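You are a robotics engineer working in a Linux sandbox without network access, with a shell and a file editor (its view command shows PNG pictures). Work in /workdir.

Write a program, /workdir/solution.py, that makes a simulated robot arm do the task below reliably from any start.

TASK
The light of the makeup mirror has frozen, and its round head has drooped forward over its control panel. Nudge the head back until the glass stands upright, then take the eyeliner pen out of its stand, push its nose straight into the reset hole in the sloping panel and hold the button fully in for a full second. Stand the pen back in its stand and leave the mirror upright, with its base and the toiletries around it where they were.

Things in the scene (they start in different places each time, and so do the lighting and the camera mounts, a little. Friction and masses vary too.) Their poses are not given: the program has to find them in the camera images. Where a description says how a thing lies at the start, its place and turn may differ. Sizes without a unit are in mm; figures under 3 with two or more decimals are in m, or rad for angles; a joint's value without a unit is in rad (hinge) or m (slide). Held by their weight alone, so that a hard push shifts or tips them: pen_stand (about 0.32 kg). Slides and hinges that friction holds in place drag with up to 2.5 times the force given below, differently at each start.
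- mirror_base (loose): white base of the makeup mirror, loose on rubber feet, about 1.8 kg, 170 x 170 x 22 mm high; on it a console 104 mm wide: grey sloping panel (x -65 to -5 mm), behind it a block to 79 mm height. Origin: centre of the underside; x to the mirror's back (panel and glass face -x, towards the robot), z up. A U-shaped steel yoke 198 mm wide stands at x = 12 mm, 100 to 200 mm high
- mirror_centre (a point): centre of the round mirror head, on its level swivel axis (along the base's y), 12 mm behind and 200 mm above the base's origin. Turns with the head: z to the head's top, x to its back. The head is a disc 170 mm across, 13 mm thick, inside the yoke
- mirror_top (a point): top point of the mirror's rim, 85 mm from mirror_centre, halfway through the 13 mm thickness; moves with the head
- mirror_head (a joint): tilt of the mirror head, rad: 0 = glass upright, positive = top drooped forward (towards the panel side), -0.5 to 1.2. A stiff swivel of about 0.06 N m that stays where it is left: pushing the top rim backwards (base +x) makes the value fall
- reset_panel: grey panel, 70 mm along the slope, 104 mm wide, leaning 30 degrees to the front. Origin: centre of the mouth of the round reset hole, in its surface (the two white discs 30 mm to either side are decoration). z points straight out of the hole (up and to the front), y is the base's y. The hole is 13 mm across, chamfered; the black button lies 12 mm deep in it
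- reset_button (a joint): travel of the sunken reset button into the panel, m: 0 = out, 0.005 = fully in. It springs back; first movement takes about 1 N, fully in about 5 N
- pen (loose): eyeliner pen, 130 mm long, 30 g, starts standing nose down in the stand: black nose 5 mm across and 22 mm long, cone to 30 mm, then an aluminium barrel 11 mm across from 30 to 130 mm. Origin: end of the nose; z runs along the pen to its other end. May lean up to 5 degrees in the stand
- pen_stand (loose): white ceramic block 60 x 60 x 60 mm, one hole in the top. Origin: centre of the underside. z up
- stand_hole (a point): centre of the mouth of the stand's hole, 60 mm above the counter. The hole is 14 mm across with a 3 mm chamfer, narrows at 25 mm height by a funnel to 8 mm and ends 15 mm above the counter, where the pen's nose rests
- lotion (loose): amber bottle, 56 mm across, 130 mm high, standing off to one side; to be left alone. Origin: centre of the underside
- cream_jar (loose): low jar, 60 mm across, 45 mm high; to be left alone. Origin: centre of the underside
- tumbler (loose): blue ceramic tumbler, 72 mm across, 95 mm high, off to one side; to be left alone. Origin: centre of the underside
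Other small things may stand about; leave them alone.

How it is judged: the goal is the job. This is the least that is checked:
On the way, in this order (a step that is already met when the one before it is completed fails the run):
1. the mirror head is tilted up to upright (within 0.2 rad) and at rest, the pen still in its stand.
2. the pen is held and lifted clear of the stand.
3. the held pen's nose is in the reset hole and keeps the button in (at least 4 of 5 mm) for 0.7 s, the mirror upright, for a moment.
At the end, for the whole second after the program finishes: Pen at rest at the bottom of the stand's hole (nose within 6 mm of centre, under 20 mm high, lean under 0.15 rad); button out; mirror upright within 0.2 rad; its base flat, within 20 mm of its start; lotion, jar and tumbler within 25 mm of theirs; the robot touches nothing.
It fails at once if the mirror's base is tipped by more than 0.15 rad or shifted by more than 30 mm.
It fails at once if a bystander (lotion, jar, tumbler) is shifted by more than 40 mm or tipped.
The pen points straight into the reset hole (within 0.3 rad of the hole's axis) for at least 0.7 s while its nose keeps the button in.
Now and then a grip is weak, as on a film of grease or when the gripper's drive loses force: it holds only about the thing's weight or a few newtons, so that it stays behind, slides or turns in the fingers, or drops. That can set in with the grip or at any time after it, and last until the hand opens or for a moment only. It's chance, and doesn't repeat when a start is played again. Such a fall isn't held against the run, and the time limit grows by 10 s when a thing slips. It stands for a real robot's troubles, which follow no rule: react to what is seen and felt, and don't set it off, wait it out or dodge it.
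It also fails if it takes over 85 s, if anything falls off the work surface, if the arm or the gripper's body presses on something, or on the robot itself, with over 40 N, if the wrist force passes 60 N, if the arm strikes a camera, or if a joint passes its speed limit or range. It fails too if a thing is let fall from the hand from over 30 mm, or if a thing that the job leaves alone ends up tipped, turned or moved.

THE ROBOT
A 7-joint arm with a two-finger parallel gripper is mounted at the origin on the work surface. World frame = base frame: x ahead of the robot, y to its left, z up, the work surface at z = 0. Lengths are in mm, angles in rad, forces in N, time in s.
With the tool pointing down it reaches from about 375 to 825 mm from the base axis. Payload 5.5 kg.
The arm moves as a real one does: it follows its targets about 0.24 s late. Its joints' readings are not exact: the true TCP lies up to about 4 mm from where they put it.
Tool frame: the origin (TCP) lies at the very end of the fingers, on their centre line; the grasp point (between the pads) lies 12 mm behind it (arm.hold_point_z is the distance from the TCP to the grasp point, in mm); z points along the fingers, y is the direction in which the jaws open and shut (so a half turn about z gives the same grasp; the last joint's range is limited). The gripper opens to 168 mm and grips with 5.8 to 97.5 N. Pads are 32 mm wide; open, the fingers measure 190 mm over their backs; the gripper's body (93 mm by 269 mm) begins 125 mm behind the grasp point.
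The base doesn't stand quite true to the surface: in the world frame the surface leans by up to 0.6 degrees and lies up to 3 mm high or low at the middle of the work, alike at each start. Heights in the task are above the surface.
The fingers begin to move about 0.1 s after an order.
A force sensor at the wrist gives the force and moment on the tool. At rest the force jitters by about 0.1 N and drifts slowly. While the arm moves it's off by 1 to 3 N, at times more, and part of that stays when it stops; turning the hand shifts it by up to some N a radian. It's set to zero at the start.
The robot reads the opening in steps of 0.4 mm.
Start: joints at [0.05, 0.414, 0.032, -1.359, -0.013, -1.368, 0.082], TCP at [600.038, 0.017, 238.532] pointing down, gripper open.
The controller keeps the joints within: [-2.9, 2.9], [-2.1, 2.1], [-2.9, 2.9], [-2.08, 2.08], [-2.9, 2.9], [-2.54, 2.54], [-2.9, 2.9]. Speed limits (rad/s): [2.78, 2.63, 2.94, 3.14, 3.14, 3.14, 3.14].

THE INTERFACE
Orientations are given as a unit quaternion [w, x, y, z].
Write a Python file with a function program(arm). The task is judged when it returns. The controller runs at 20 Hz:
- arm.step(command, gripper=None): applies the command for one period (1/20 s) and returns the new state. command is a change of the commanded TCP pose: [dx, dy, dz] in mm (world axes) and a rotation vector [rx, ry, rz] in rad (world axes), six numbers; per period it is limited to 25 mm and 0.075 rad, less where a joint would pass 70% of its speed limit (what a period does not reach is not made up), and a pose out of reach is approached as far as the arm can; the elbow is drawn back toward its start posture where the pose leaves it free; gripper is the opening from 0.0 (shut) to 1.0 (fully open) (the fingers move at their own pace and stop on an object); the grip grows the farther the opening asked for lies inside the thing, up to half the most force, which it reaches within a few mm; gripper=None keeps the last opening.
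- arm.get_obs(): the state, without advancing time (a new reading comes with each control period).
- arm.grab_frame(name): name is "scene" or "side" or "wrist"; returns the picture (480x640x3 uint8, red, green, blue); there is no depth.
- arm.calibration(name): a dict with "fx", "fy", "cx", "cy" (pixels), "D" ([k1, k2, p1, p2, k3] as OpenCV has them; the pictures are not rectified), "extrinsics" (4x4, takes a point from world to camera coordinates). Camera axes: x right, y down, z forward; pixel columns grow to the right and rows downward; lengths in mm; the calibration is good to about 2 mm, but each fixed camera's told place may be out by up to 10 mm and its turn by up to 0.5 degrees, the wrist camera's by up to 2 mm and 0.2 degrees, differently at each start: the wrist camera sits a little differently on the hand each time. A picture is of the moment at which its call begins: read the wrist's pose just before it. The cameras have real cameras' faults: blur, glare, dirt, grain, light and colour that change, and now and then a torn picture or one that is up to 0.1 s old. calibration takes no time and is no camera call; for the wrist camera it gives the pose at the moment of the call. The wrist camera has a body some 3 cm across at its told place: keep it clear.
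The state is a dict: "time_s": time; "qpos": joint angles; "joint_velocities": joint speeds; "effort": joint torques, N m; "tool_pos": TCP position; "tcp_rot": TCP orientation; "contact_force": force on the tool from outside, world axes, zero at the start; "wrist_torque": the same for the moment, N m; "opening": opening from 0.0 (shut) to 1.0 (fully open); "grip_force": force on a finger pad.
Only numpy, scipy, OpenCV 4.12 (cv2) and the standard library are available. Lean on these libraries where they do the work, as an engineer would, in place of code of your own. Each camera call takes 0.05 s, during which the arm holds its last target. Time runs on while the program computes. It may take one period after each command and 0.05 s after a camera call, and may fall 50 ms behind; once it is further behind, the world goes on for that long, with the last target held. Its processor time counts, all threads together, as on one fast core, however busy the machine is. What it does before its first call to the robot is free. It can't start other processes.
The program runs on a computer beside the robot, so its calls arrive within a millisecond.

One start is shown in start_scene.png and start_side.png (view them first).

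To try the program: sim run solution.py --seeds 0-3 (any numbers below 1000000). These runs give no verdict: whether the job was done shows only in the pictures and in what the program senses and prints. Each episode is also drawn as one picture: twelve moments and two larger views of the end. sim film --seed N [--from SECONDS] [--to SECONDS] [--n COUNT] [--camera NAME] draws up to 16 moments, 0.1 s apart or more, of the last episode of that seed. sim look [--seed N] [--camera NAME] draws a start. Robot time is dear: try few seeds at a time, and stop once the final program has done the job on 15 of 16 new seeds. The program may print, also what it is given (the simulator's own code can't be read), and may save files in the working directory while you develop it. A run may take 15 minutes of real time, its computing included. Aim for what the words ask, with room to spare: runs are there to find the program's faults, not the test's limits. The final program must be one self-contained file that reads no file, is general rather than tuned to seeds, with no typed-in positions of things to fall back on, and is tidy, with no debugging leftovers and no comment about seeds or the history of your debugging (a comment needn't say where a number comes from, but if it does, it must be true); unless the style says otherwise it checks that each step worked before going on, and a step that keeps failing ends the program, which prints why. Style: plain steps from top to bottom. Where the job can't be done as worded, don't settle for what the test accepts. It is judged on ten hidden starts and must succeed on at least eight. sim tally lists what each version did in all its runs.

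View /workdir/start_scene.png

View /workdir/start_side.png

```bash
cd /workdir; ls -la; sim --help; sim run --help; sim look --help; sim film --help; nproc; python3 -c "import cv2,scipy,numpy;print(cv2.__version__,scipy.__version__,numpy.__version__)"
```

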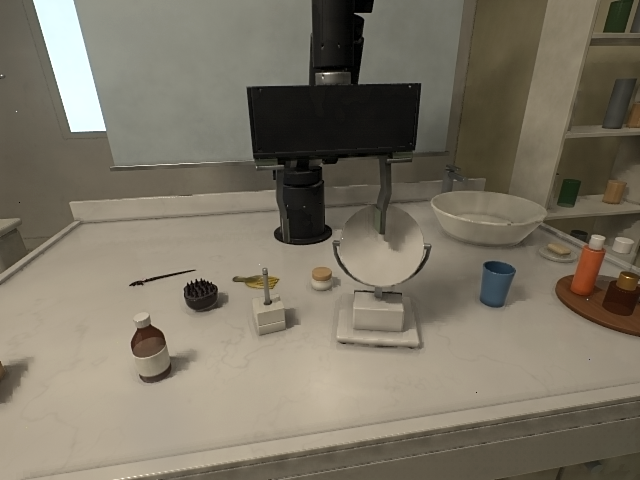

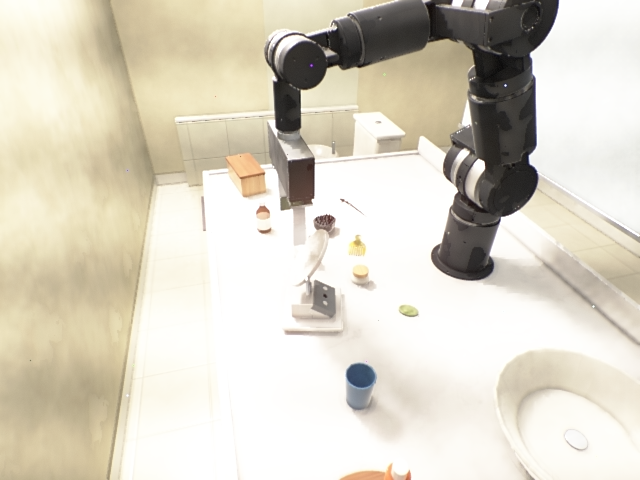

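```text
total 600
drwxr-xr-x  3 agent agent   4096 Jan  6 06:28 .
drwxr-xr-x 23 root  root    4096 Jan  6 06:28 ..
drwxr-xr-x  2 agent agent   4096 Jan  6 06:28 pics
-rw-r--r--  1 agent agent 315767 Jan  1  1970 start_scene.png
-rw-r--r--  1 agent agent 280829 Jan  1  1970 start_side.png
usage: sim [-h] {run,look,film,tally} ...

positional arguments:
  {run,look,film,tally}

options:
  -h, --help            show this help message and exit
usage: sim run [-h] [--seeds SEEDS] [--film] program

positional arguments:
  program

options:
  -h, --help     show this help message and exit
  --seeds SEEDS
  --film
usage: sim look [-h] [--seed SEED] [--camera CAMERA]

options:
  -h, --help       show this help message and exit
  --seed SEED
  --camera CAMERA
usage: sim film [-h] [--seed SEED] [--from START] [--to STOP] [--n N]
                [--camera CAMERA]

options:
  -h, --help       show this help message and exit
  --seed SEED
  --from START
  --to STOP
  --n N
  --camera CAMERA
4
4.12.0 1.16.1 2.3.5
```

```bash
cd /workdir; mkdir -p dev; cat > dev/p0.py <<'E'
import numpy as np, cv2, pickle, time
def program(arm):
    np.set_printoptions(precision=4,suppress=True,linewidth=150)
    o=arm.get_obs(); print(o); print([a for a in dir(arm) if not a.startswith('_')], arm.hold_point_z)
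    d={}
    for c in ('scene','side','wrist'):
        k=arm.calibration(c); E=np.array(k['extrinsics']); print(c,{a:k[a] for a in k if a!='extrinsics'}); print(np.linalg.inv(E))
        d[c]=(arm.grab_frame(c),k)
    import os
    n=len([f for f in os.listdir('/workdir/dev') if f.startswith('st')])
    pickle.dump(d,open(f'/workdir/dev/st{n}.pkl','wb'))
E
sim run dev/p0.py --seeds 0-5; ls pics dev
```

```text
seed 0: ran (1.45 s)
  peaks (forces smoothed over 0.04 s; joint_speed as a share of its limit): {'wrist_N': 0.1, 'joint_speed': 0.0}
  printed:
    {'time_s': 0.0, 'qpos': array([ 0.0495,  0.4146,  0.0322, -1.3597, -0.0131, -1.3684,  0.0815]), 'joint_velocities': array([-0.0007, -0.0004, -0.0006, -0.0001,  0.0005,  0.0012,  0.0001]), 'effort': array([ -0.3557, -89.5011,  -3.8849,  35.2841,  -1.7957,  -0.0473,   0.0313]), 'tool_pos': array([599.7415,   0.0711, 238.009 ]), 'tcp_rot': array([-0.    ,  1.    ,  0.    , -0.0005]), 'contact_force': array([0., 0., 0.]), 'wrist_torque': array([-0.004 , -0.0026, -0.0059]), 'grip_force': 0.0, 'opening': 1.000763358778626}
    ['Unreachable', 'calibration', 'get_obs', 'grab_frame', 'hold_point_z', 'step'] 11.5
    scene {'fx': 348.66666666666663, 'fy': 348.66666666666663, 'cx': 319.8333333333333, 'cy': 239.83333333333334, 'D': array([0., 0., 0., 0., 0.])}
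    [[   0.1797    0.4505   -0.8745 1171.5123]
     [   0.9836   -0.0676    0.1673 -123.3379]
     [   0.0163   -0.8902   -0.4552  512.991 ]
     [   0.        0.        0.        1.    ]]
    side {'fx': 391.97, 'fy': 391.51, 'cx': 324.31, 'cy': 243.04, 'D': array([-0.0529,  0.0582,  0.0001,  0.0002, -0.0191])}
    [[ -0.973    0.1238  -0.1948 748.3396]
     [  0.2303   0.5753  -0.7848 887.7173]
     [  0.015   -0.8085  -0.5883 839.8982]
     [  0.       0.       0.       1.    ]]
    wrist {'fx': 431.3066666666667, 'fy': 433.8666666666666, 'cx': 319.5, 'cy': 239.5, 'D': array([-0.0659,  0.06  ,  0.    ,  0.    ,  0.    ])}
    [[  0.0001  -0.9722  -0.2343 682.3794]
     [ -1.       0.0002  -0.0012   7.0097]
     [  0.0012   0.2343  -0.9722 475.8778]
     [  0.       0.       0.       1.    ]]
seed 1: ran (1.45 s)
  peaks (forces smoothed over 0.04 s; joint_speed as a share of its limit): {'wrist_N': 0.1, 'joint_speed': 0.0}
  printed:
    {'time_s': 0.0, 'qpos': array([ 0.0495,  0.4146,  0.0322, -1.3598, -0.0131, -1.3684,  0.0815]), 'joint_velocities': array([-0.0006, -0.0002,  0.0007,  0.0004,  0.0005,  0.0007,  0.0003]), 'effort': array([ -0.3511, -89.4672,  -3.8686,  35.3245,  -1.7655,  -0.0343,   0.0308]), 'tool_pos': array([599.7474,   0.0704, 237.9964]), 'tcp_rot': array([-0.    ,  1.    ,  0.    , -0.0005]), 'contact_force': array([0., 0., 0.]), 'wrist_torque': array([ 0.0059, -0.0134,  0.004 ]), 'grip_force': 0.0, 'opening': 1.000763358778626}
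    ['Unreachable', 'calibration', 'get_obs', 'grab_frame', 'hold_point_z', 'step'] 11.5
    scene {'fx': 348.66666666666663, 'fy': 348.66666666666663, 'cx': 319.8333333333333, 'cy': 239.83333333333334, 'D': array([0., 0., 0., 0., 0.])}
    [[   0.2189    0.4107   -0.8851 1176.7412]
     [   0.9756   -0.0759    0.2061 -145.5525]
     [   0.0175   -0.9086   -0.4173  472.2234]
     [   0.        0.        0.        1.    ]]
    side {'fx': 391.97, 'fy': 391.51, 'cx': 324.31, 'cy': 243.04, 'D': array([-0.0529,  0.0582,  0.0001,  0.0002, -0.0191])}
    [[ -0.9653   0.1719  -0.1967 747.5428]
     [  0.2603   0.5679  -0.7809 901.8562]
     [ -0.0225  -0.8049  -0.5929 855.9675]
     [  0.       0.       0.       1.    ]]
    wrist {'fx': 431.3066666666667, 'fy': 433.8666666666666, 'cx': 319.5, 'cy': 239.5, 'D': array([-0.0659,  0.06  ,  0.    ,  0.    ,  0.    ])}
    [[  0.0001  -0.9722  -0.2343 682.3794]
     [ -1.       0.0002  -0.0012   7.0098]
     [  0.0012   0.2343  -0.9722 475.8806]
     [  0.       0.       0.       1.    ]]
seed 2: ran (1.45 s)
  peaks (forces smoothed over 0.04 s; joint_speed as a share of its limit): {'wrist_N': 0.1, 'joint_speed': 0.0}
  printed:
    {'time_s': 0.0, 'qpos': array([ 0.0495,  0.4146,  0.0322, -1.3597, -0.0131, -1.3684,  0.0815]), 'joint_velocities': array([ 0.0004,  0.0001,  0.0004, -0.0006,  0.0005,  0.0004,  0.    ]), 'effort': array([ -0.3563, -89.4983,  -3.9193,  35.2838,  -1.7864,  -0.045 ,  -0.0054]), 'tool_pos': array([599.7606,   0.0813, 238.0017]), 'tcp_rot': array([-0.    ,  1.    ,  0.0001, -0.0004]), 'contact_force': array([0., 0., 0.]), 'wrist_torque': array([ 0.0015,  0.0077, -0.0042]), 'grip_force': 0.0, 'opening': 1.000763358778626}
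    ['Unreachable', 'calibration', 'get_obs', 'grab_frame', 'hold_point_z', 'step'] 11.5
    scene {'fx': 348.66666666666663, 'fy': 348.66666666666663, 'cx': 319.8333333333333, 'cy': 239.83333333333334, 'D': array([0., 0., 0., 0., 0.])}
    [[   0.1599    0.4383   -0.8845 1189.0788]
     [   0.9871   -0.0813    0.1382 -112.4368]
     [  -0.0114   -0.8952   -0.4456  494.0772]
     [   0.        0.        0.        1.    ]]
    side {'fx': 391.97, 'fy': 391.51, 'cx': 324.31, 'cy': 243.04, 'D': array([-0.0529,  0.0582,  0.0001,  0.0002, -0.0191])}
    [[ -0.9758   0.1343  -0.1727 745.5364]
     [  0.2188   0.5883  -0.7784 907.2334]
     [ -0.0029  -0.7974  -0.6035 878.9004]
     [  0.       0.       0.       1.    ]]
    wrist {'fx': 431.3066666666667, 'fy': 433.8666666666666, 'cx': 319.5, 'cy': 239.5, 'D': array([-0.0659,  0.06  ,  0.    ,  0.    ,  0.    ])}
    [[  0.0001  -0.9722  -0.2343 682.3756]
     [ -1.       0.0002  -0.0012   7.0072]
     [  0.0012   0.2343  -0.9722 475.8851]
     [  0.       0.       0.       1.    ]]
seed 3: ran (1.45 s)
  peaks (forces smoothed over 0.04 s; joint_speed as a share of its limit): {'wrist_N': 0.1, 'joint_speed': 0.0}
  printed:
    {'time_s': 0.0, 'qpos': array([ 0.0495,  0.4146,  0.0322, -1.3597, -0.0131, -1.3684,  0.0815]), 'joint_velocities': array([ 0.0001,  0.0002, -0.0001, -0.0005,  0.0001, -0.0002, -0.    ]), 'effort': array([ -0.3219, -89.4839,  -3.9016,  35.2528,  -1.7873,  -0.0253,   0.0378]), 'tool_pos': array([599.7488,   0.0789, 238.0013]), 'tcp_rot': array([-0.    ,  1.    ,  0.    , -0.0005]), 'contact_force': array([0., 0., 0.]), 'wrist_torque': array([-0.0039, -0.0054, -0.0083]), 'grip_force': 0.0, 'opening': 1.000763358778626}
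    ['Unreachable', 'calibration', 'get_obs', 'grab_frame', 'hold_point_z', 'step'] 11.5
    scene {'fx': 348.66666666666663, 'fy': 348.66666666666663, 'cx': 319.8333333333333, 'cy': 239.83333333333334, 'D': array([0., 0., 0., 0., 0.])}
    [[   0.1781    0.4432   -0.8785 1190.185 ]
     [   0.984    -0.0797    0.1593 -128.3784]
     [   0.0006   -0.8929   -0.4503  496.4585]
     [   0.        0.        0.        1.    ]]
    side {'fx': 391.97, 'fy': 391.51, 'cx': 324.31, 'cy': 243.04, 'D': array([-0.0529,  0.0582,  0.0001,  0.0002, -0.0191])}
    [[ -0.9734   0.1302  -0.1887 727.7777]
     [  0.2292   0.5491  -0.8037 915.3877]
     [ -0.0011  -0.8256  -0.5643 842.5261]
     [  0.       0.       0.       1.    ]]
    wrist {'fx': 431.3066666666667, 'fy': 433.8666666666666, 'cx': 319.5, 'cy': 239.5, 'D': array([-0.0659,  0.06  ,  0.    ,  0.    ,  0.    ])}
    [[  0.0001  -0.9722  -0.2343 682.3781]
     [ -1.       0.0002  -0.0012   7.0088]
     [  0.0012   0.2343  -0.9722 475.8793]
     [  0.       0.       0.       1.    ]]
seed 4: ran (1.45 s)
  peaks (forces smoothed over 0.04 s; joint_speed as a share of its limit): {'wrist_N': 0.1, 'joint_speed': 0.0}
  printed:
    {'time_s': 0.0, 'qpos': array([ 0.0495,  0.4146,  0.0322, -1.3597, -0.0131, -1.3684,  0.0815]), 'joint_velocities': array([-0.0002, -0.0004, -0.0003,  0.    ,  0.0004,  0.0001, -0.    ]), 'effort': array([ -0.3441, -89.5258,  -3.914 ,  35.29  ,  -1.8027,  -0.0004,  -0.0136]), 'tool_pos': array([599.7557,   0.0772, 238.0047]), 'tcp_rot': array([-0.    ,  1.    ,  0.0001, -0.0005]), 'contact_force': array([0., 0., 0.]), 'wrist_torque': array([ 0.0154, -0.0111,  0.0166]), 'grip_force': 0.0, 'opening': 1.000763358778626}
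    ['Unreachable', 'calibration', 'get_obs', 'grab_frame', 'hold_point_z', 'step'] 11.5
    scene {'fx': 348.66666666666663, 'fy': 348.66666666666663, 'cx': 319.8333333333333, 'cy': 239.83333333333334, 'D': array([0., 0., 0., 0., 0.])}
    [[   0.1791    0.4104   -0.8941 1186.4004]
     [   0.9838   -0.0783    0.1611 -104.6249]
     [  -0.0039   -0.9085   -0.4178  500.1009]
     [   0.        0.        0.        1.    ]]
    side {'fx': 391.97, 'fy': 391.51, 'cx': 324.31, 'cy': 243.04, 'D': array([-0.0529,  0.0582,  0.0001,  0.0002, -0.0191])}
    [[ -0.9604   0.163   -0.2261 762.5482]
     [  0.2787   0.5742  -0.7698 872.1085]
     [  0.0044  -0.8023  -0.5969 870.3054]
     [  0.       0.       0.       1.    ]]
    wrist {'fx': 431.3066666666667, 'fy': 433.8666666666666, 'cx': 319.5, 'cy': 239.5, 'D': array([-0.0659,  0.06  ,  0.    ,  0.    ,  0.    ])}
    [[  0.0001  -0.9722  -0.2343 682.3808]
     [ -1.       0.0002  -0.0012   7.0108]
     [  0.0012   0.2343  -0.9722 475.8807]
     [  0.       0.       0.       1.    ]]
seed 5: ran (1.45 s)
  peaks (forces smoothed over 0.04 s; joint_speed as a share of its limit): {'wrist_N': 0.1, 'joint_speed': 0.0}
  printed:
    {'time_s': 0.0, 'qpos': array([ 0.0495,  0.4146,  0.0322, -1.3598, -0.0131, -1.3684,  0.0815]), 'joint_velocities': array([-0.0003, -0.0007,  0.0002, -0.0002,  0.0004, -0.0007, -0.0004]), 'effort': array([ -0.33  , -89.534 ,  -3.8829,  35.2372,  -1.8088,  -0.0534,   0.0451]), 'tool_pos': array([599.7316,   0.0762, 238.0004]), 'tcp_rot': array([-0.    ,  1.    ,  0.0001, -0.0005]), 'contact_force': array([0., 0., 0.]), 'wrist_torque': array([-0.0013,  0.0035,  0.0056]), 'grip_force': 0.0, 'opening': 1.000763358778626}
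    ['Unreachable', 'calibration', 'get_obs', 'grab_frame', 'hold_point_z', 'step'] 11.5
    scene {'fx': 348.66666666666663, 'fy': 348.66666666666663, 'cx': 319.8333333333333, 'cy': 239.83333333333334, 'D': array([0., 0., 0., 0., 0.])}
    [[   0.1824    0.4311   -0.8837 1179.9651]
     [   0.9829   -0.0576    0.1747 -133.6317]
     [   0.0244   -0.9005   -0.4342  498.6971]
     [   0.        0.        0.        1.    ]]
    side {'fx': 391.97, 'fy': 391.51, 'cx': 324.31, 'cy': 243.04, 'D': array([-0.0529,  0.0582,  0.0001,  0.0002, -0.0191])}
    [[ -0.9688   0.1657  -0.1845 727.6247]
     [  0.2465   0.562   -0.7895 898.868 ]
     [ -0.0271  -0.8103  -0.5853 862.0066]
     [  0.       0.       0.       1.    ]]
    wrist {'fx': 431.3066666666667, 'fy': 433.8666666666666, 'cx': 319.5, 'cy': 239.5, 'D': array([-0.0659,  0.06  ,  0.    ,  0.    ,  0.    ])}
    [[  0.0001  -0.9722  -0.2343 682.3755]
     [ -1.       0.0002  -0.0012   7.007 ]
     [  0.0012   0.2343  -0.9722 475.8832]
     [  0.       0.       0.       1.    ]]
6 run
dev:
p0.py
st0.pkl
st1.pkl
st2.pkl
st3.pkl
st4.pkl
st5.pkl

pics:
```

```bash
cd /workdir; cat > dev/m0.py <<'E'
import pickle,cv2,numpy as np
for g in (0,1):
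  rows=[]
  for i in range(3*g,3*g+3):
    d=pickle.load(open(f'dev/st{i}.pkl','rb'))
    rows.append(np.hstack([d[c][0] for c in ('scene','side','wrist')]))
  cv2.imwrite(f'dev/m{g}.png',np.vstack(rows)[...,::-1])
E
python3 dev/m0.py
```

View /workdir/dev/m0.png

View /workdir/dev/m1.png

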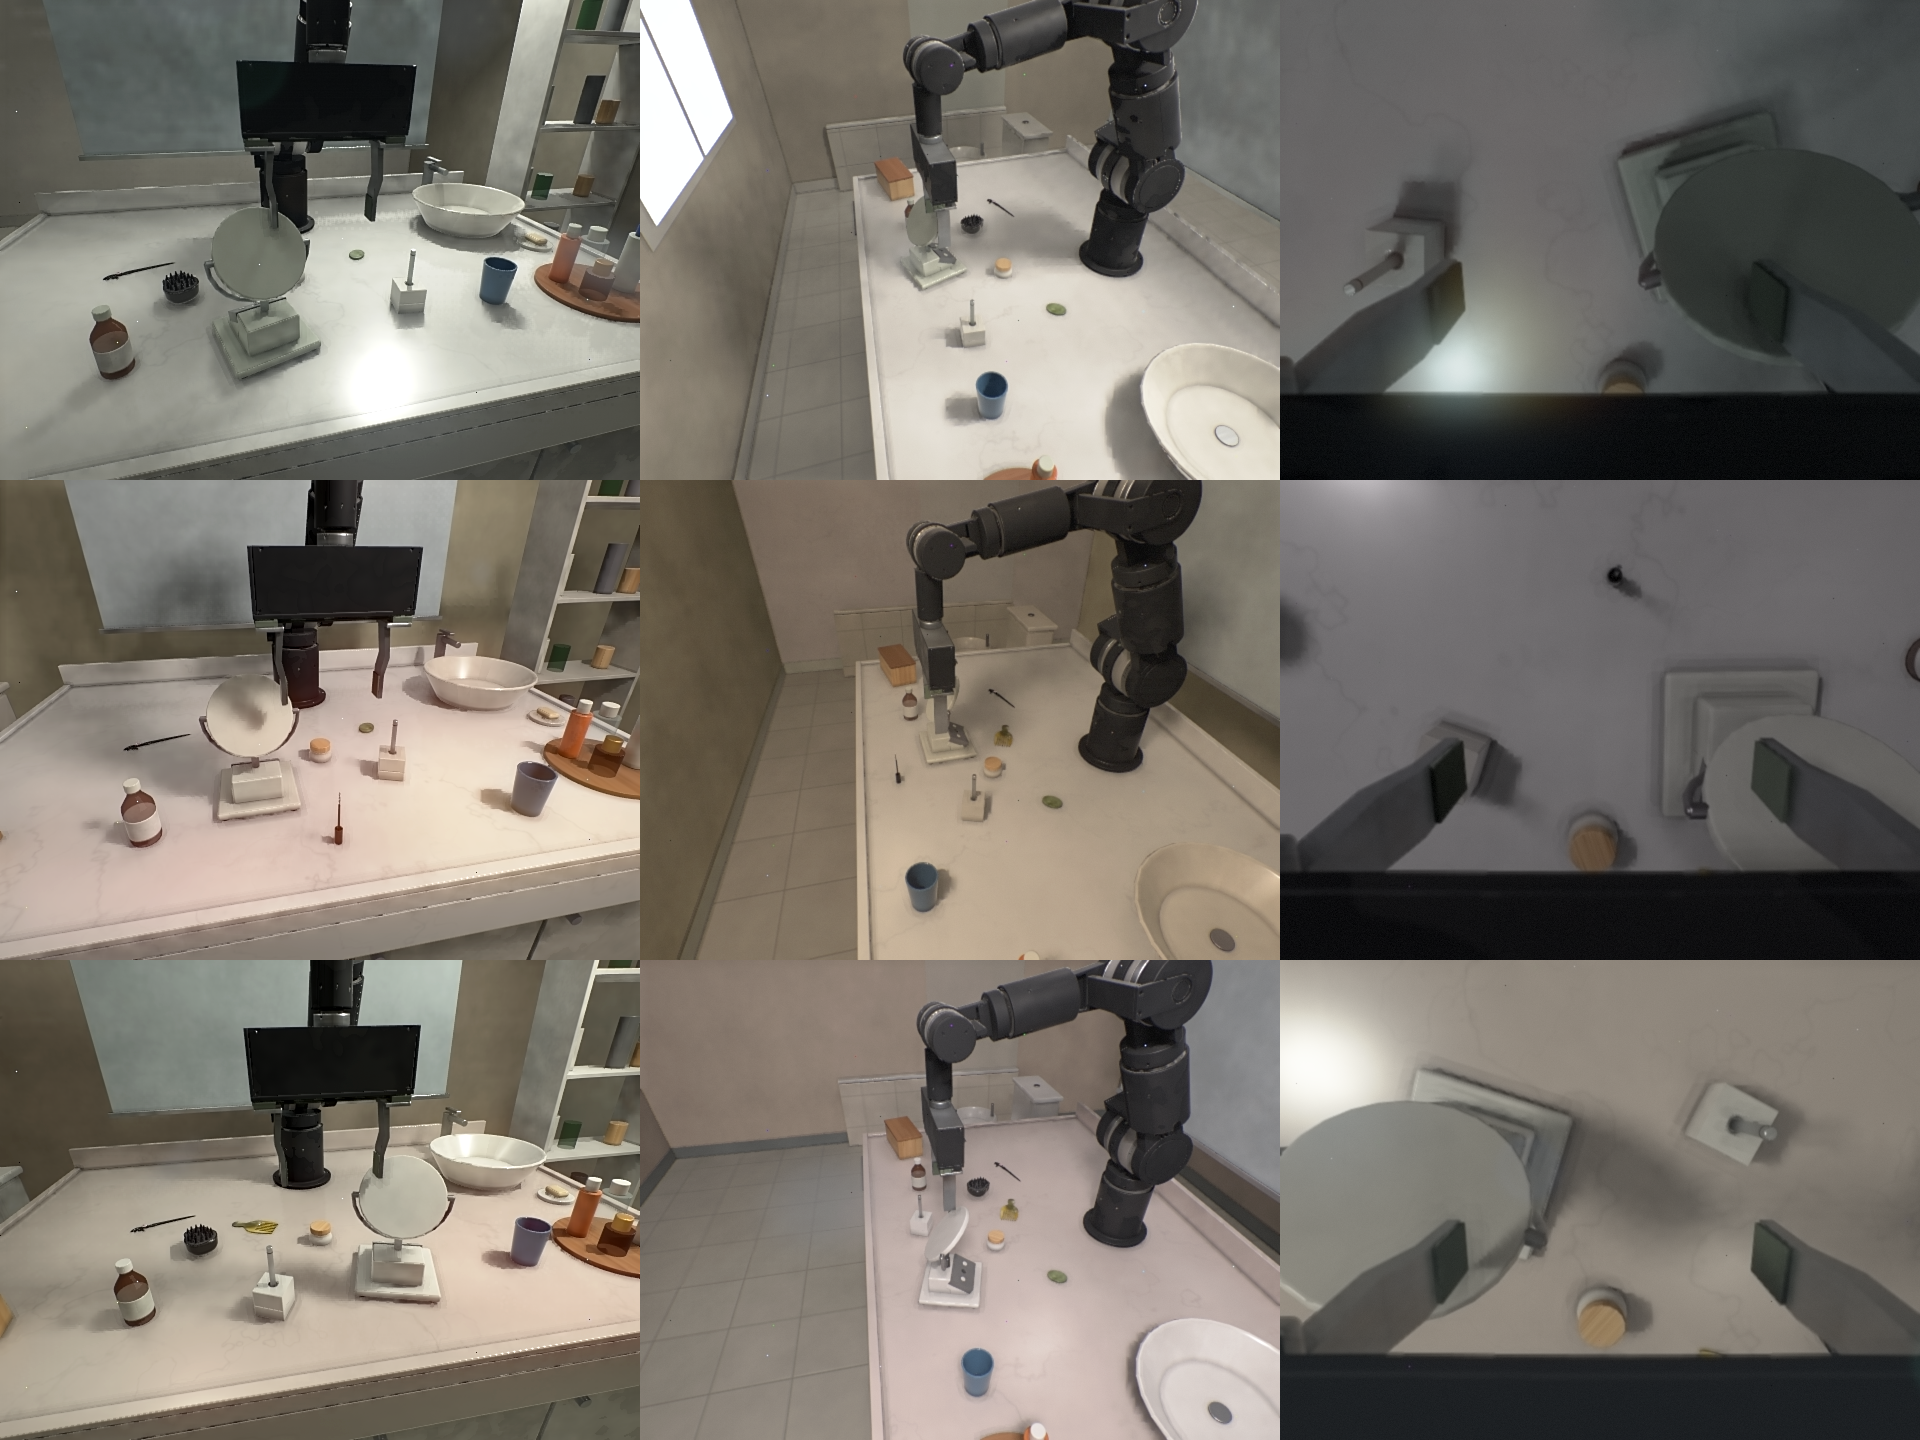

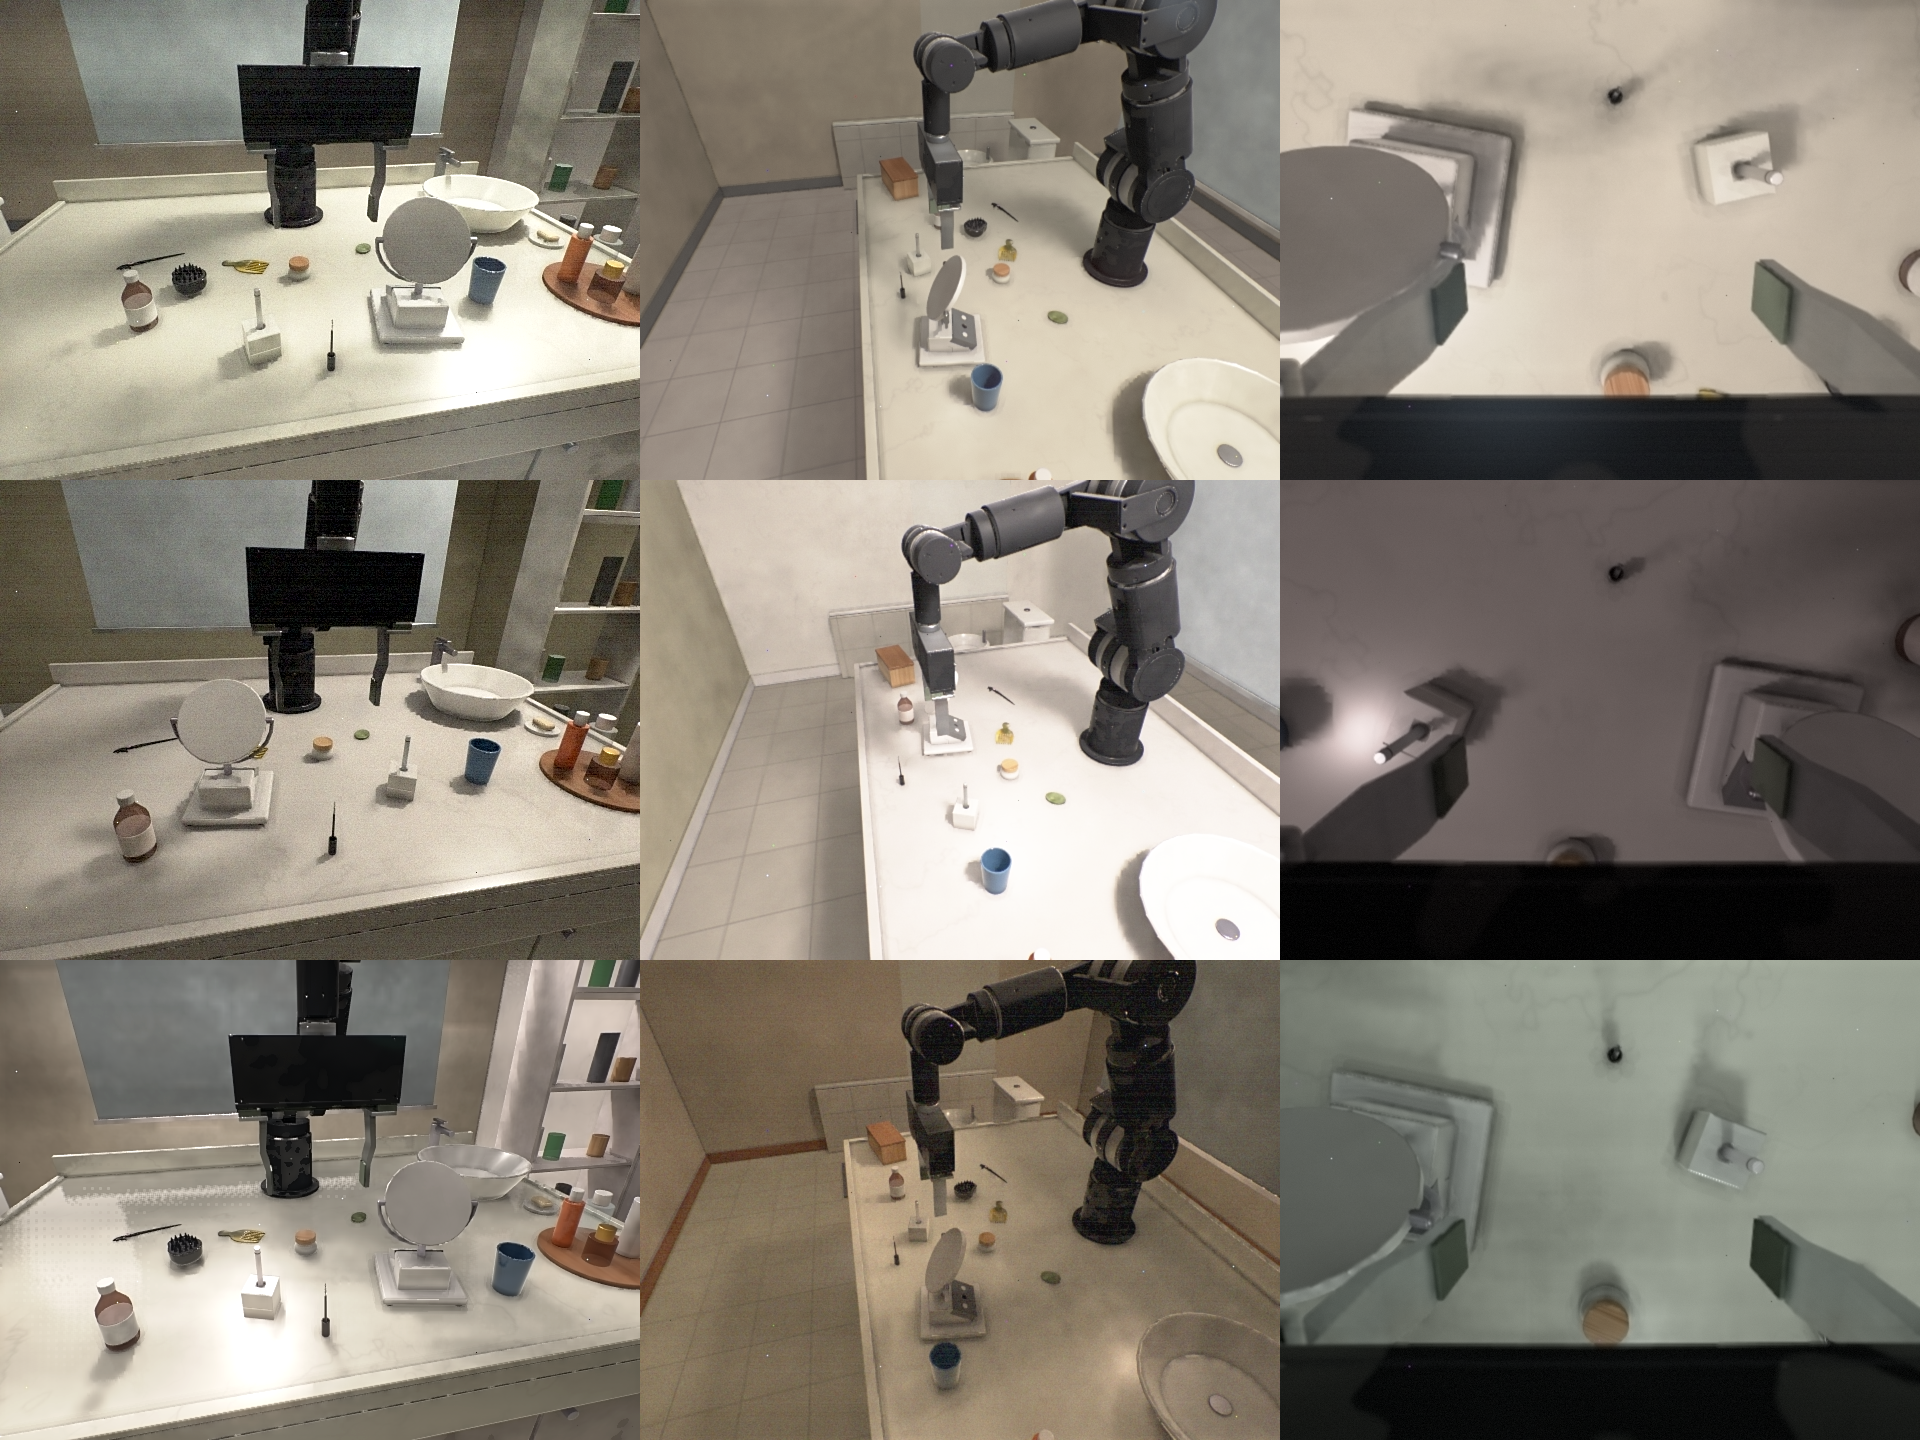

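```bash
cd /workdir; cat > dev/p1.py <<'E'
import numpy as np, cv2, pickle, os
from scipy.spatial.transform import Rotation as Rot
def quat(q): return Rot.from_quat([q[1],q[2],q[3],q[0]])
def ori(yaw,pitch): return Rot.from_euler('ZY',[yaw,-pitch])*Rot.from_euler('x',np.pi)
def program(arm):
    np.set_printoptions(precision=3,suppress=True,linewidth=150)
    log=[];shots=[]
    def go(p,R,g=None,T=None):
        o=arm.get_obs(); p0=np.array(o['tool_pos']); R0=quat(o['tcp_rot'])
        d=np.array(p)-p0; r=(R*R0.inv()).as_rotvec()
        n=int(20*max(.5,np.linalg.norm(d)/180,np.linalg.norm(r)/.6))
        s=np.linspace(0,1,n+1); s=s*s*(3-2*s)
        for k in np.diff(s): log.append(arm.step(np.r_[d*k,r*k],g))
        for k in range(14): log.append(arm.step(np.zeros(6),g))
        o=log[-1]; print(round(o['time_s'],2),o['tool_pos']-p,(R*quat(o['tcp_rot']).inv()).as_rotvec(),o['qpos'],o['contact_force'],o['opening'])
    def shot(cs=('wrist',)):
        for c in cs:
            k=arm.calibration(c); o=arm.get_obs(); shots.append((c,arm.grab_frame(c),k,o))
    go([600,0,380],ori(0,0)); shot(('wrist','scene','side'))
    go([520,0,400],ori(0,.45),0.); shot(('wrist','scene','side'))
    go([470,0,380],ori(0,.6),0.); shot()
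    go([480,100,330],ori(.3,.5),0.); shot(('wrist','side'))
    go([480,-100,330],ori(-.3,.3),0.); shot(('wrist','side'))
    go([620,0,330],ori(1.2,-.2),0.); shot(('wrist','side','scene'))
    n=len([f for f in os.listdir('/workdir/dev') if f.startswith('ex')])
    pickle.dump((log,shots),open(f'/workdir/dev/ex{n}.pkl','wb'))
E
sim run dev/p1.py --seeds 0; cat > dev/mont.py <<'E'
import pickle,cv2,numpy as np,sys
def mont(ims,fn,cols=3):
    ims=list(ims)
    while len(ims)%cols: ims.append(np.zeros_like(ims[0]))
    cv2.imwrite(fn,np.vstack([np.hstack(ims[i:i+cols]) for i in range(0,len(ims),cols)])[...,::-1])
if __name__=='__main__':
    log,shots=pickle.load(open(sys.argv[1],'rb'))
    mont([s[1] for s in shots],'dev/m.png')
E
python3 dev/mont.py dev/ex0.pkl
```

View /workdir/dev/m.png

```text
seed 0: ran (12.45 s)
  peaks (forces smoothed over 0.04 s; joint_speed as a share of its limit): {'wrist_N': 2.44, 'joint_speed': 0.42}
  printed:
    1.45 [0.064 0.002 1.153] [-0.     0.002 -0.   ] [ 0.015  0.388  0.093 -1.047 -0.036 -1.706  0.096] [-0.043  0.074 -0.132] 1.000763358778626
    3.0 [ 0.653 -0.127 -1.447] [ 0.001 -0.004  0.   ] [ 0.2   -0.176 -0.056 -1.756 -0.08  -1.121  0.162] [-0.085 -0.134 -0.145] 0.0021946564885496184
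    4.35 [ 0.118 -0.381 -0.343] [-0.    -0.001  0.001] [ 0.251 -0.429 -0.035 -2.061 -0.17  -0.927  0.277] [-0.106  0.035 -0.509] 0.0021946564885496184
    5.7 [-0.382 -0.13   0.659] [-0.001  0.002  0.   ] [ 0.407 -0.274 -0.088 -2.009 -0.04  -0.904  0.033] [-0.348 -0.05  -0.171] 0.0021946564885496184
    7.6 [-0.356 -0.592  0.018] [-0.     0.     0.001] [ 0.158 -0.078 -0.19  -1.78  -0.101 -1.149  0.295] [ 0.442  0.224 -0.392] 0.0021946564885496184
    11.0 [ 0.327 -0.624  0.278] [ 0.003  0.    -0.001] [ 0.108  0.507  0.149 -1.034 -0.241 -1.718 -0.98 ] [-0.413 -0.093 -0.496] 0.0021946564885496184
seed 0 drawn, picture: /workdir/pics/film_7_0.png
1 run
```

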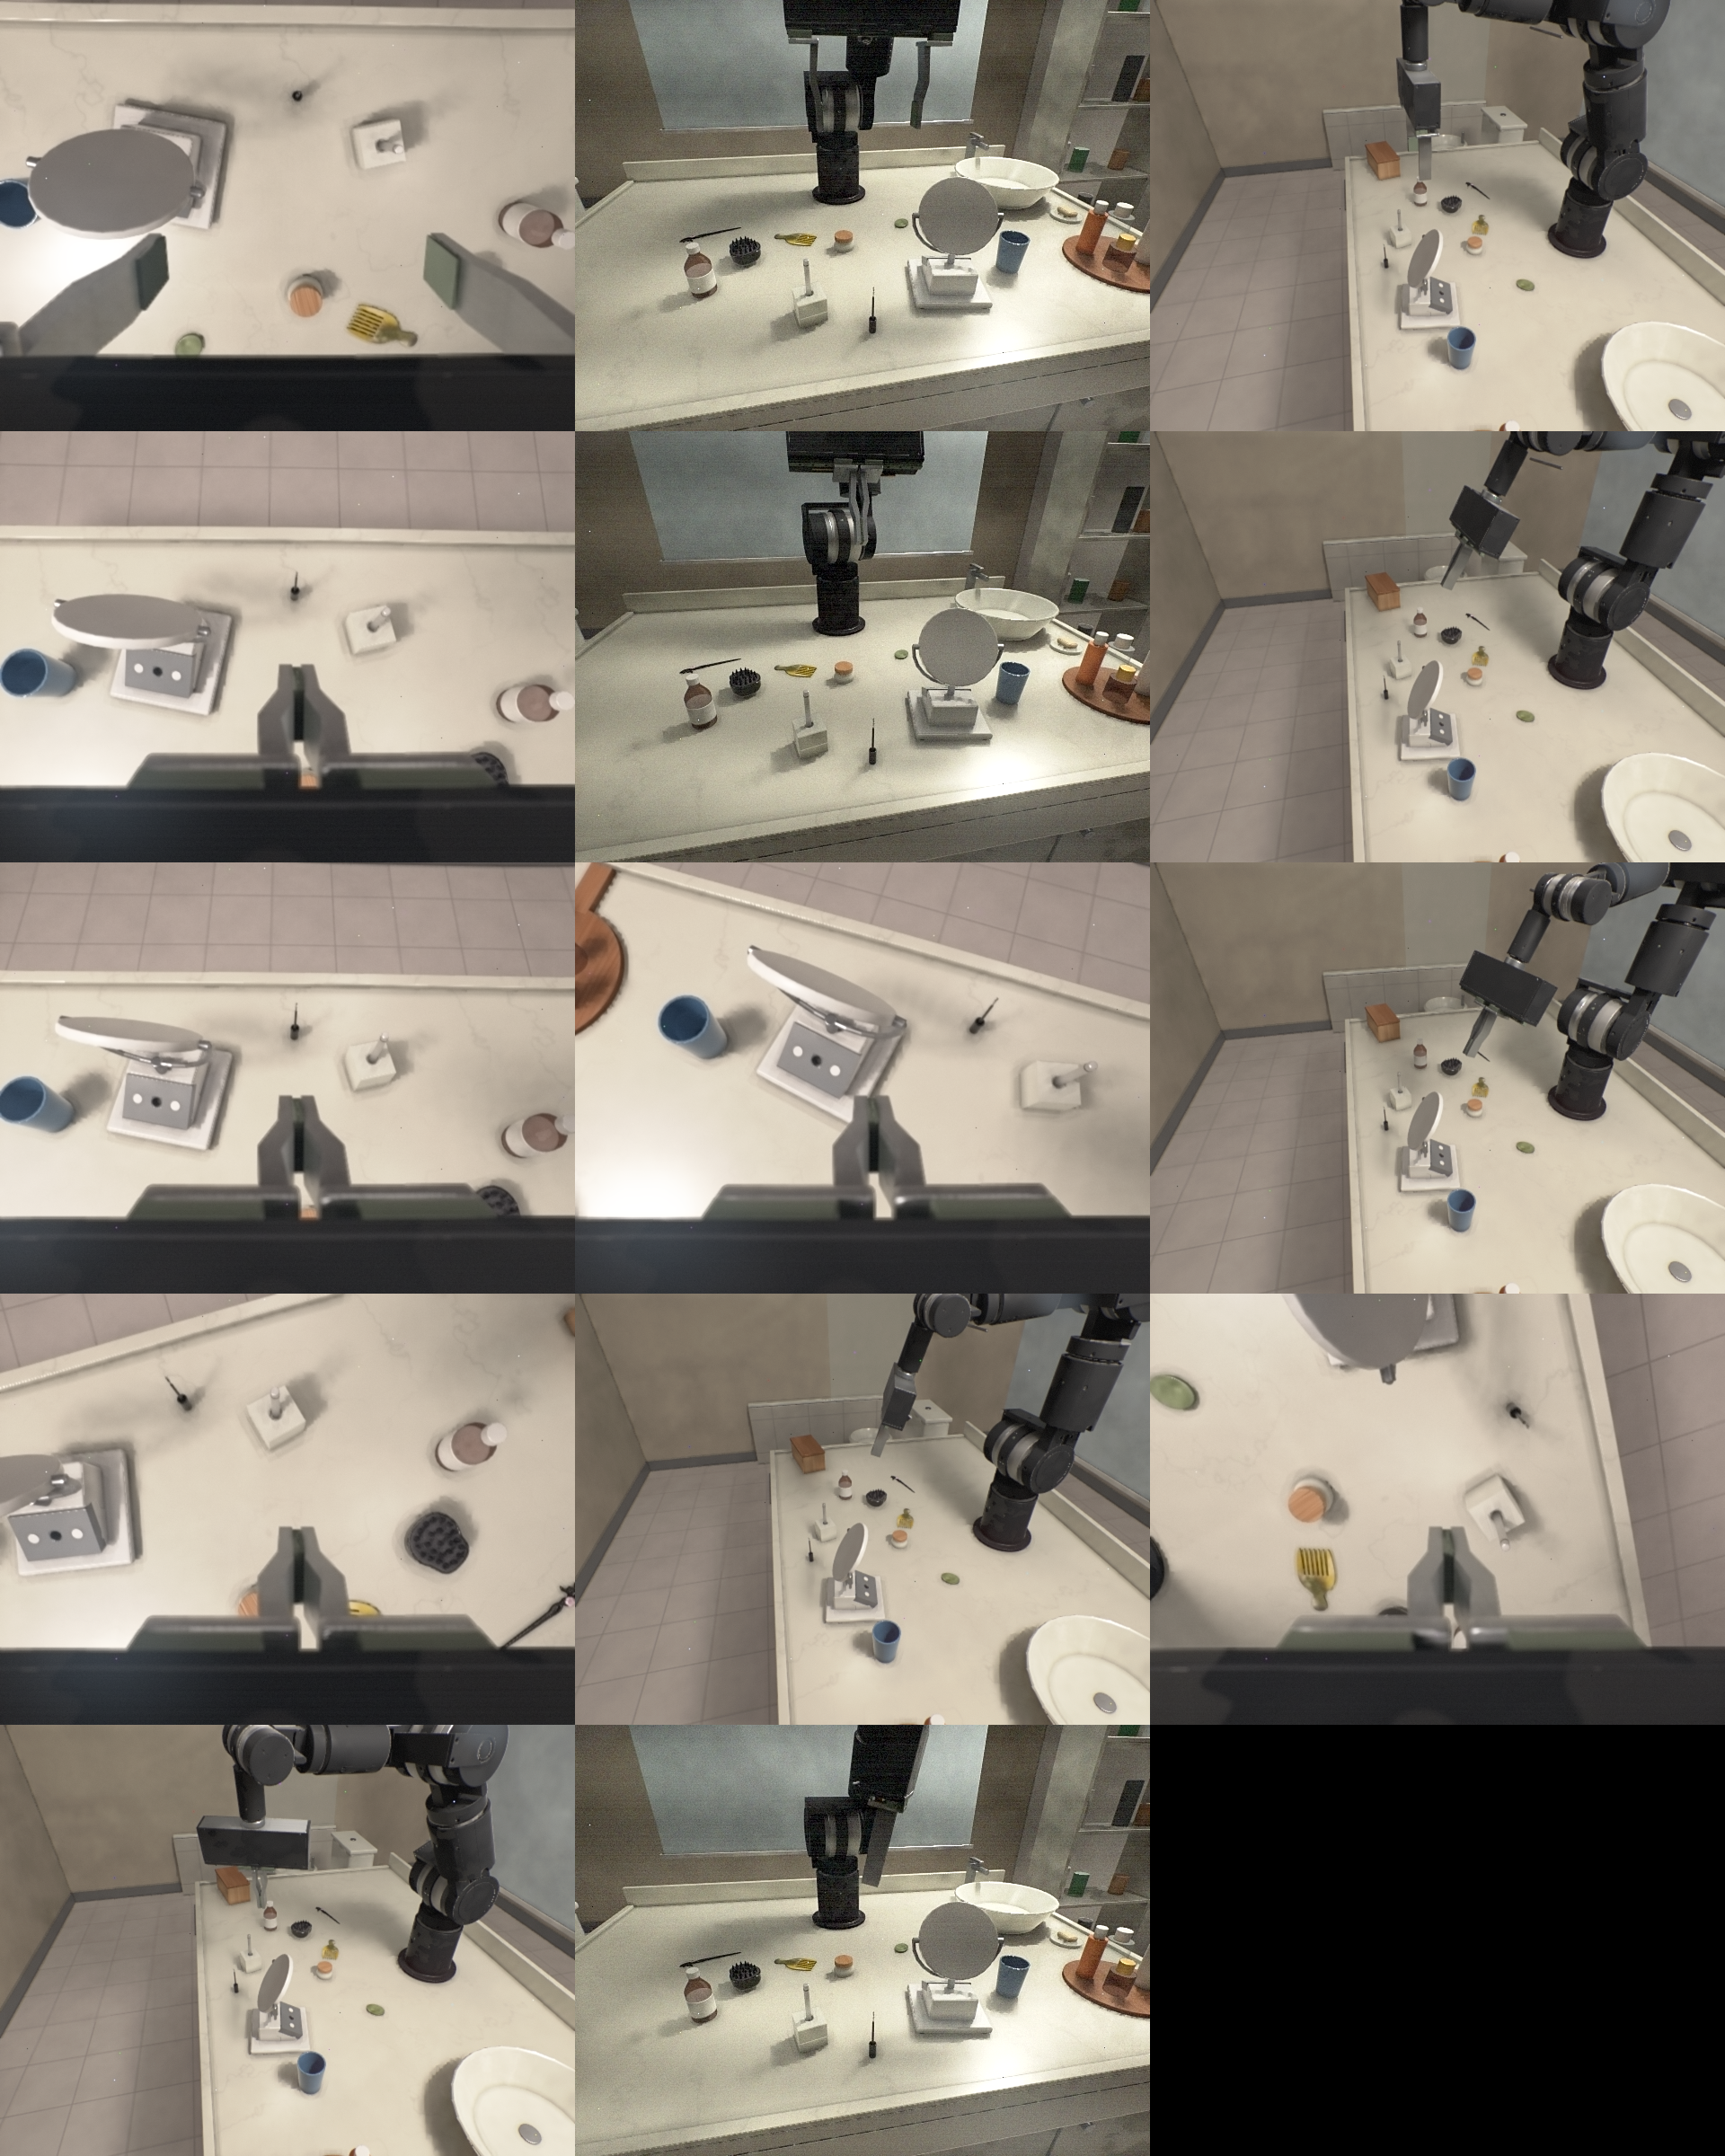

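```bash
cd /workdir; cat > dev/kin.py <<'E'
import pickle,numpy as np
from scipy.spatial.transform import Rotation as Rot
from scipy.optimize import least_squares
np.set_printoptions(precision=3,suppress=True,linewidth=150)
log,shots=pickle.load(open('dev/ex0.pkl','rb'))
Q=np.array([o['qpos'] for o in log]);P=np.array([o['tool_pos'] for o in log])
R=Rot.from_quat(np.array([o['tcp_rot'] for o in log])[:,[1,2,3,0]]).as_matrix()
import itertools
for s in itertools.product([1,-1],repeat=4):
    sg=[s[0],1,s[1],-1,s[2],-1,s[3]]
    M=np.eye(3)[None];Ms=[]
    for i,a in enumerate('zyzyzyz'):
        M=M@Rot.from_euler(a,sg[i]*Q[:,i]).as_matrix();Ms.append(M)
    D=np.einsum('nji,njk->nik',M,R)
    if D.std(0).max()<.01:
        print(sg,D.mean(0))
        A=np.concatenate([np.tile(np.eye(3)[None,:,2:],(len(Q),1,1))]+[Ms[i][:,:,[0,1,2]] for i in(2,4)]+[Ms[6][:,:,2:]],2).reshape(-1,8)
        x,res,*_=np.linalg.lstsq(A,P.ravel(),rcond=None);print(x,np.sqrt(res/len(A)))
for o in log[:40]: print(o['time_s'],o['tool_pos'],o['contact_force'])
for o in log[30:62]: print(o['time_s'],o['opening']*168)
E
python3 dev/kin.py; cat > dev/z.py <<'E'
import pickle,cv2,numpy as np
log,shots=pickle.load(open('dev/ex0.pkl','rb'))
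a=shots[7][1][60:300,160:400];b=shots[7][1][150:300,470:620];c=shots[4][1][150:390,330:570]
r=lambda x:cv2.resize(x,(720,720),interpolation=cv2.INTER_CUBIC)
cv2.imwrite('dev/m.png',np.hstack([r(a),r(b),r(c)])[...,::-1])
E
python3 dev/z.py
```

View /workdir/dev/m.png

```text
[1, 1, 1, -1, 1, -1, 1] [[-1. -0. -0.]
 [ 0. -1.  0.]
 [-0.  0.  1.]]
[357.176   2.495   0.731 479.813  41.134 -41.553 412.794 433.084] [3.776]
0.05 [599.759   0.095 238.003] [-0.017 -0.011 -0.015]
0.1 [599.741   0.067 237.998] [-0.015 -0.058  0.003]
0.15 [599.905   0.077 238.143] [-0.54   0.18  -0.785]
0.2 [600.131   0.073 239.27 ] [-0.201  0.508 -1.438]
0.25 [599.57    0.029 242.05 ] [-0.014  0.189 -1.95 ]
0.3 [599.174   0.064 246.922] [-0.866 -0.244 -1.39 ]
0.35 [599.267   0.483 253.888] [-0.329  1.349 -0.787]
0.4 [599.708   0.924 262.725] [-0.88   0.074 -0.675]
0.45 [600.157   1.153 273.058] [ 0.132  0.243 -0.45 ]
0.5 [600.589   1.255 284.612] [-0.138  0.12  -0.485]
0.55 [601.027   1.317 297.03 ] [-0.249  0.633 -1.846]
0.6 [601.471   1.315 309.882] [-0.884 -0.179 -0.237]
0.65 [601.892   1.284 322.718] [-0.451  1.297  0.424]
0.7 [602.271   1.342 335.067] [-0.951  0.012  0.62 ]
0.75 [602.596   1.395 346.351] [-1.514 -0.62   1.507]
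0.8 [602.855   1.403 356.168] [-0.437  0.351  0.646]
0.85 [603.006   1.417 364.187] [ 0.323 -0.737  1.533]
0.9 [602.919   1.373 370.086] [-0.233 -0.038  1.022]
0.95 [602.405   1.167 374.027] [-0.285 -0.464  0.756]
1.0 [601.642   0.91  376.422] [0.095 0.301 0.099]
1.05 [600.925   0.683 377.88 ] [-0.184  0.18   0.194]
1.1 [600.417   0.46  378.856] [-0.193  0.006 -0.138]
1.15 [600.138   0.34  379.559] [ 0.026  0.097 -0.244]
1.2 [600.009   0.22  380.074] [ 0.186  0.417 -0.326]
1.25 [599.983   0.138 380.475] [-0.013  0.01  -0.141]
1.3 [599.992   0.08  380.768] [-0.152 -0.085  0.026]
1.35 [600.032   0.052 380.958] [-0.061 -0.054 -0.065]
1.4 [600.047   0.036 381.078] [-0.009  0.285 -0.182]
1.45 [600.064   0.002 381.153] [-0.043  0.074 -0.132]
1.65 [600.181  -0.054 381.003] [ 0.234  0.4   -0.054]
1.7 [600.201  -0.033 380.909] [ 0.078  0.194 -0.49 ]
1.75 [599.986  -0.073 380.749] [0.481 0.509 0.192]
1.8 [600.068  -0.025 379.647] [ 0.952  0.996 -0.014]
1.85 [599.823  -0.597 378.032] [ 2.857 -0.162 -0.792]
1.9 [597.438  -1.133 376.916] [ 2.662 -0.24  -1.146]
1.95 [593.383  -1.57  376.955] [ 3.065  0.284 -1.682]
2.0 [588.03  -2.03 378.31] [ 1.634 -0.085 -0.981]
2.05 [581.573  -2.379 380.724] [ 2.568  0.085 -0.351]
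2.1 [574.213  -2.288 383.709] [ 0.496 -0.279  0.647]
2.15 [566.177  -1.295 386.858] [-0.482  1.309 -0.387]
1.7 168.12824427480916
1.75 163.33511450381678
1.8 154.48625954198474
1.85 144.16259541984732
1.9 133.47022900763358
1.95 122.77786259541986
2.0 111.71679389312979
2.05 100.65572519083969
2.1 89.59465648854962
2.15 78.90229007633587
2.2 67.8412213740458
2.25 56.78015267175572
2.3 45.71908396946565
2.35 35.02671755725191
2.4 23.96564885496183
2.45 12.904580152671757
2.5 4.793129770992366
2.55 1.4748091603053435
2.6 0.7374045801526717
2.65 0.36870229007633587
2.7 0.36870229007633587
2.75 0.36870229007633587
2.8 0.36870229007633587
2.85 0.36870229007633587
2.9 0.36870229007633587
2.95 0.36870229007633587
3.0 0.36870229007633587
3.2 0.36870229007633587
3.25 0.36870229007633587
3.3 0.36870229007633587
3.35 0.36870229007633587
3.4 0.36870229007633587
```

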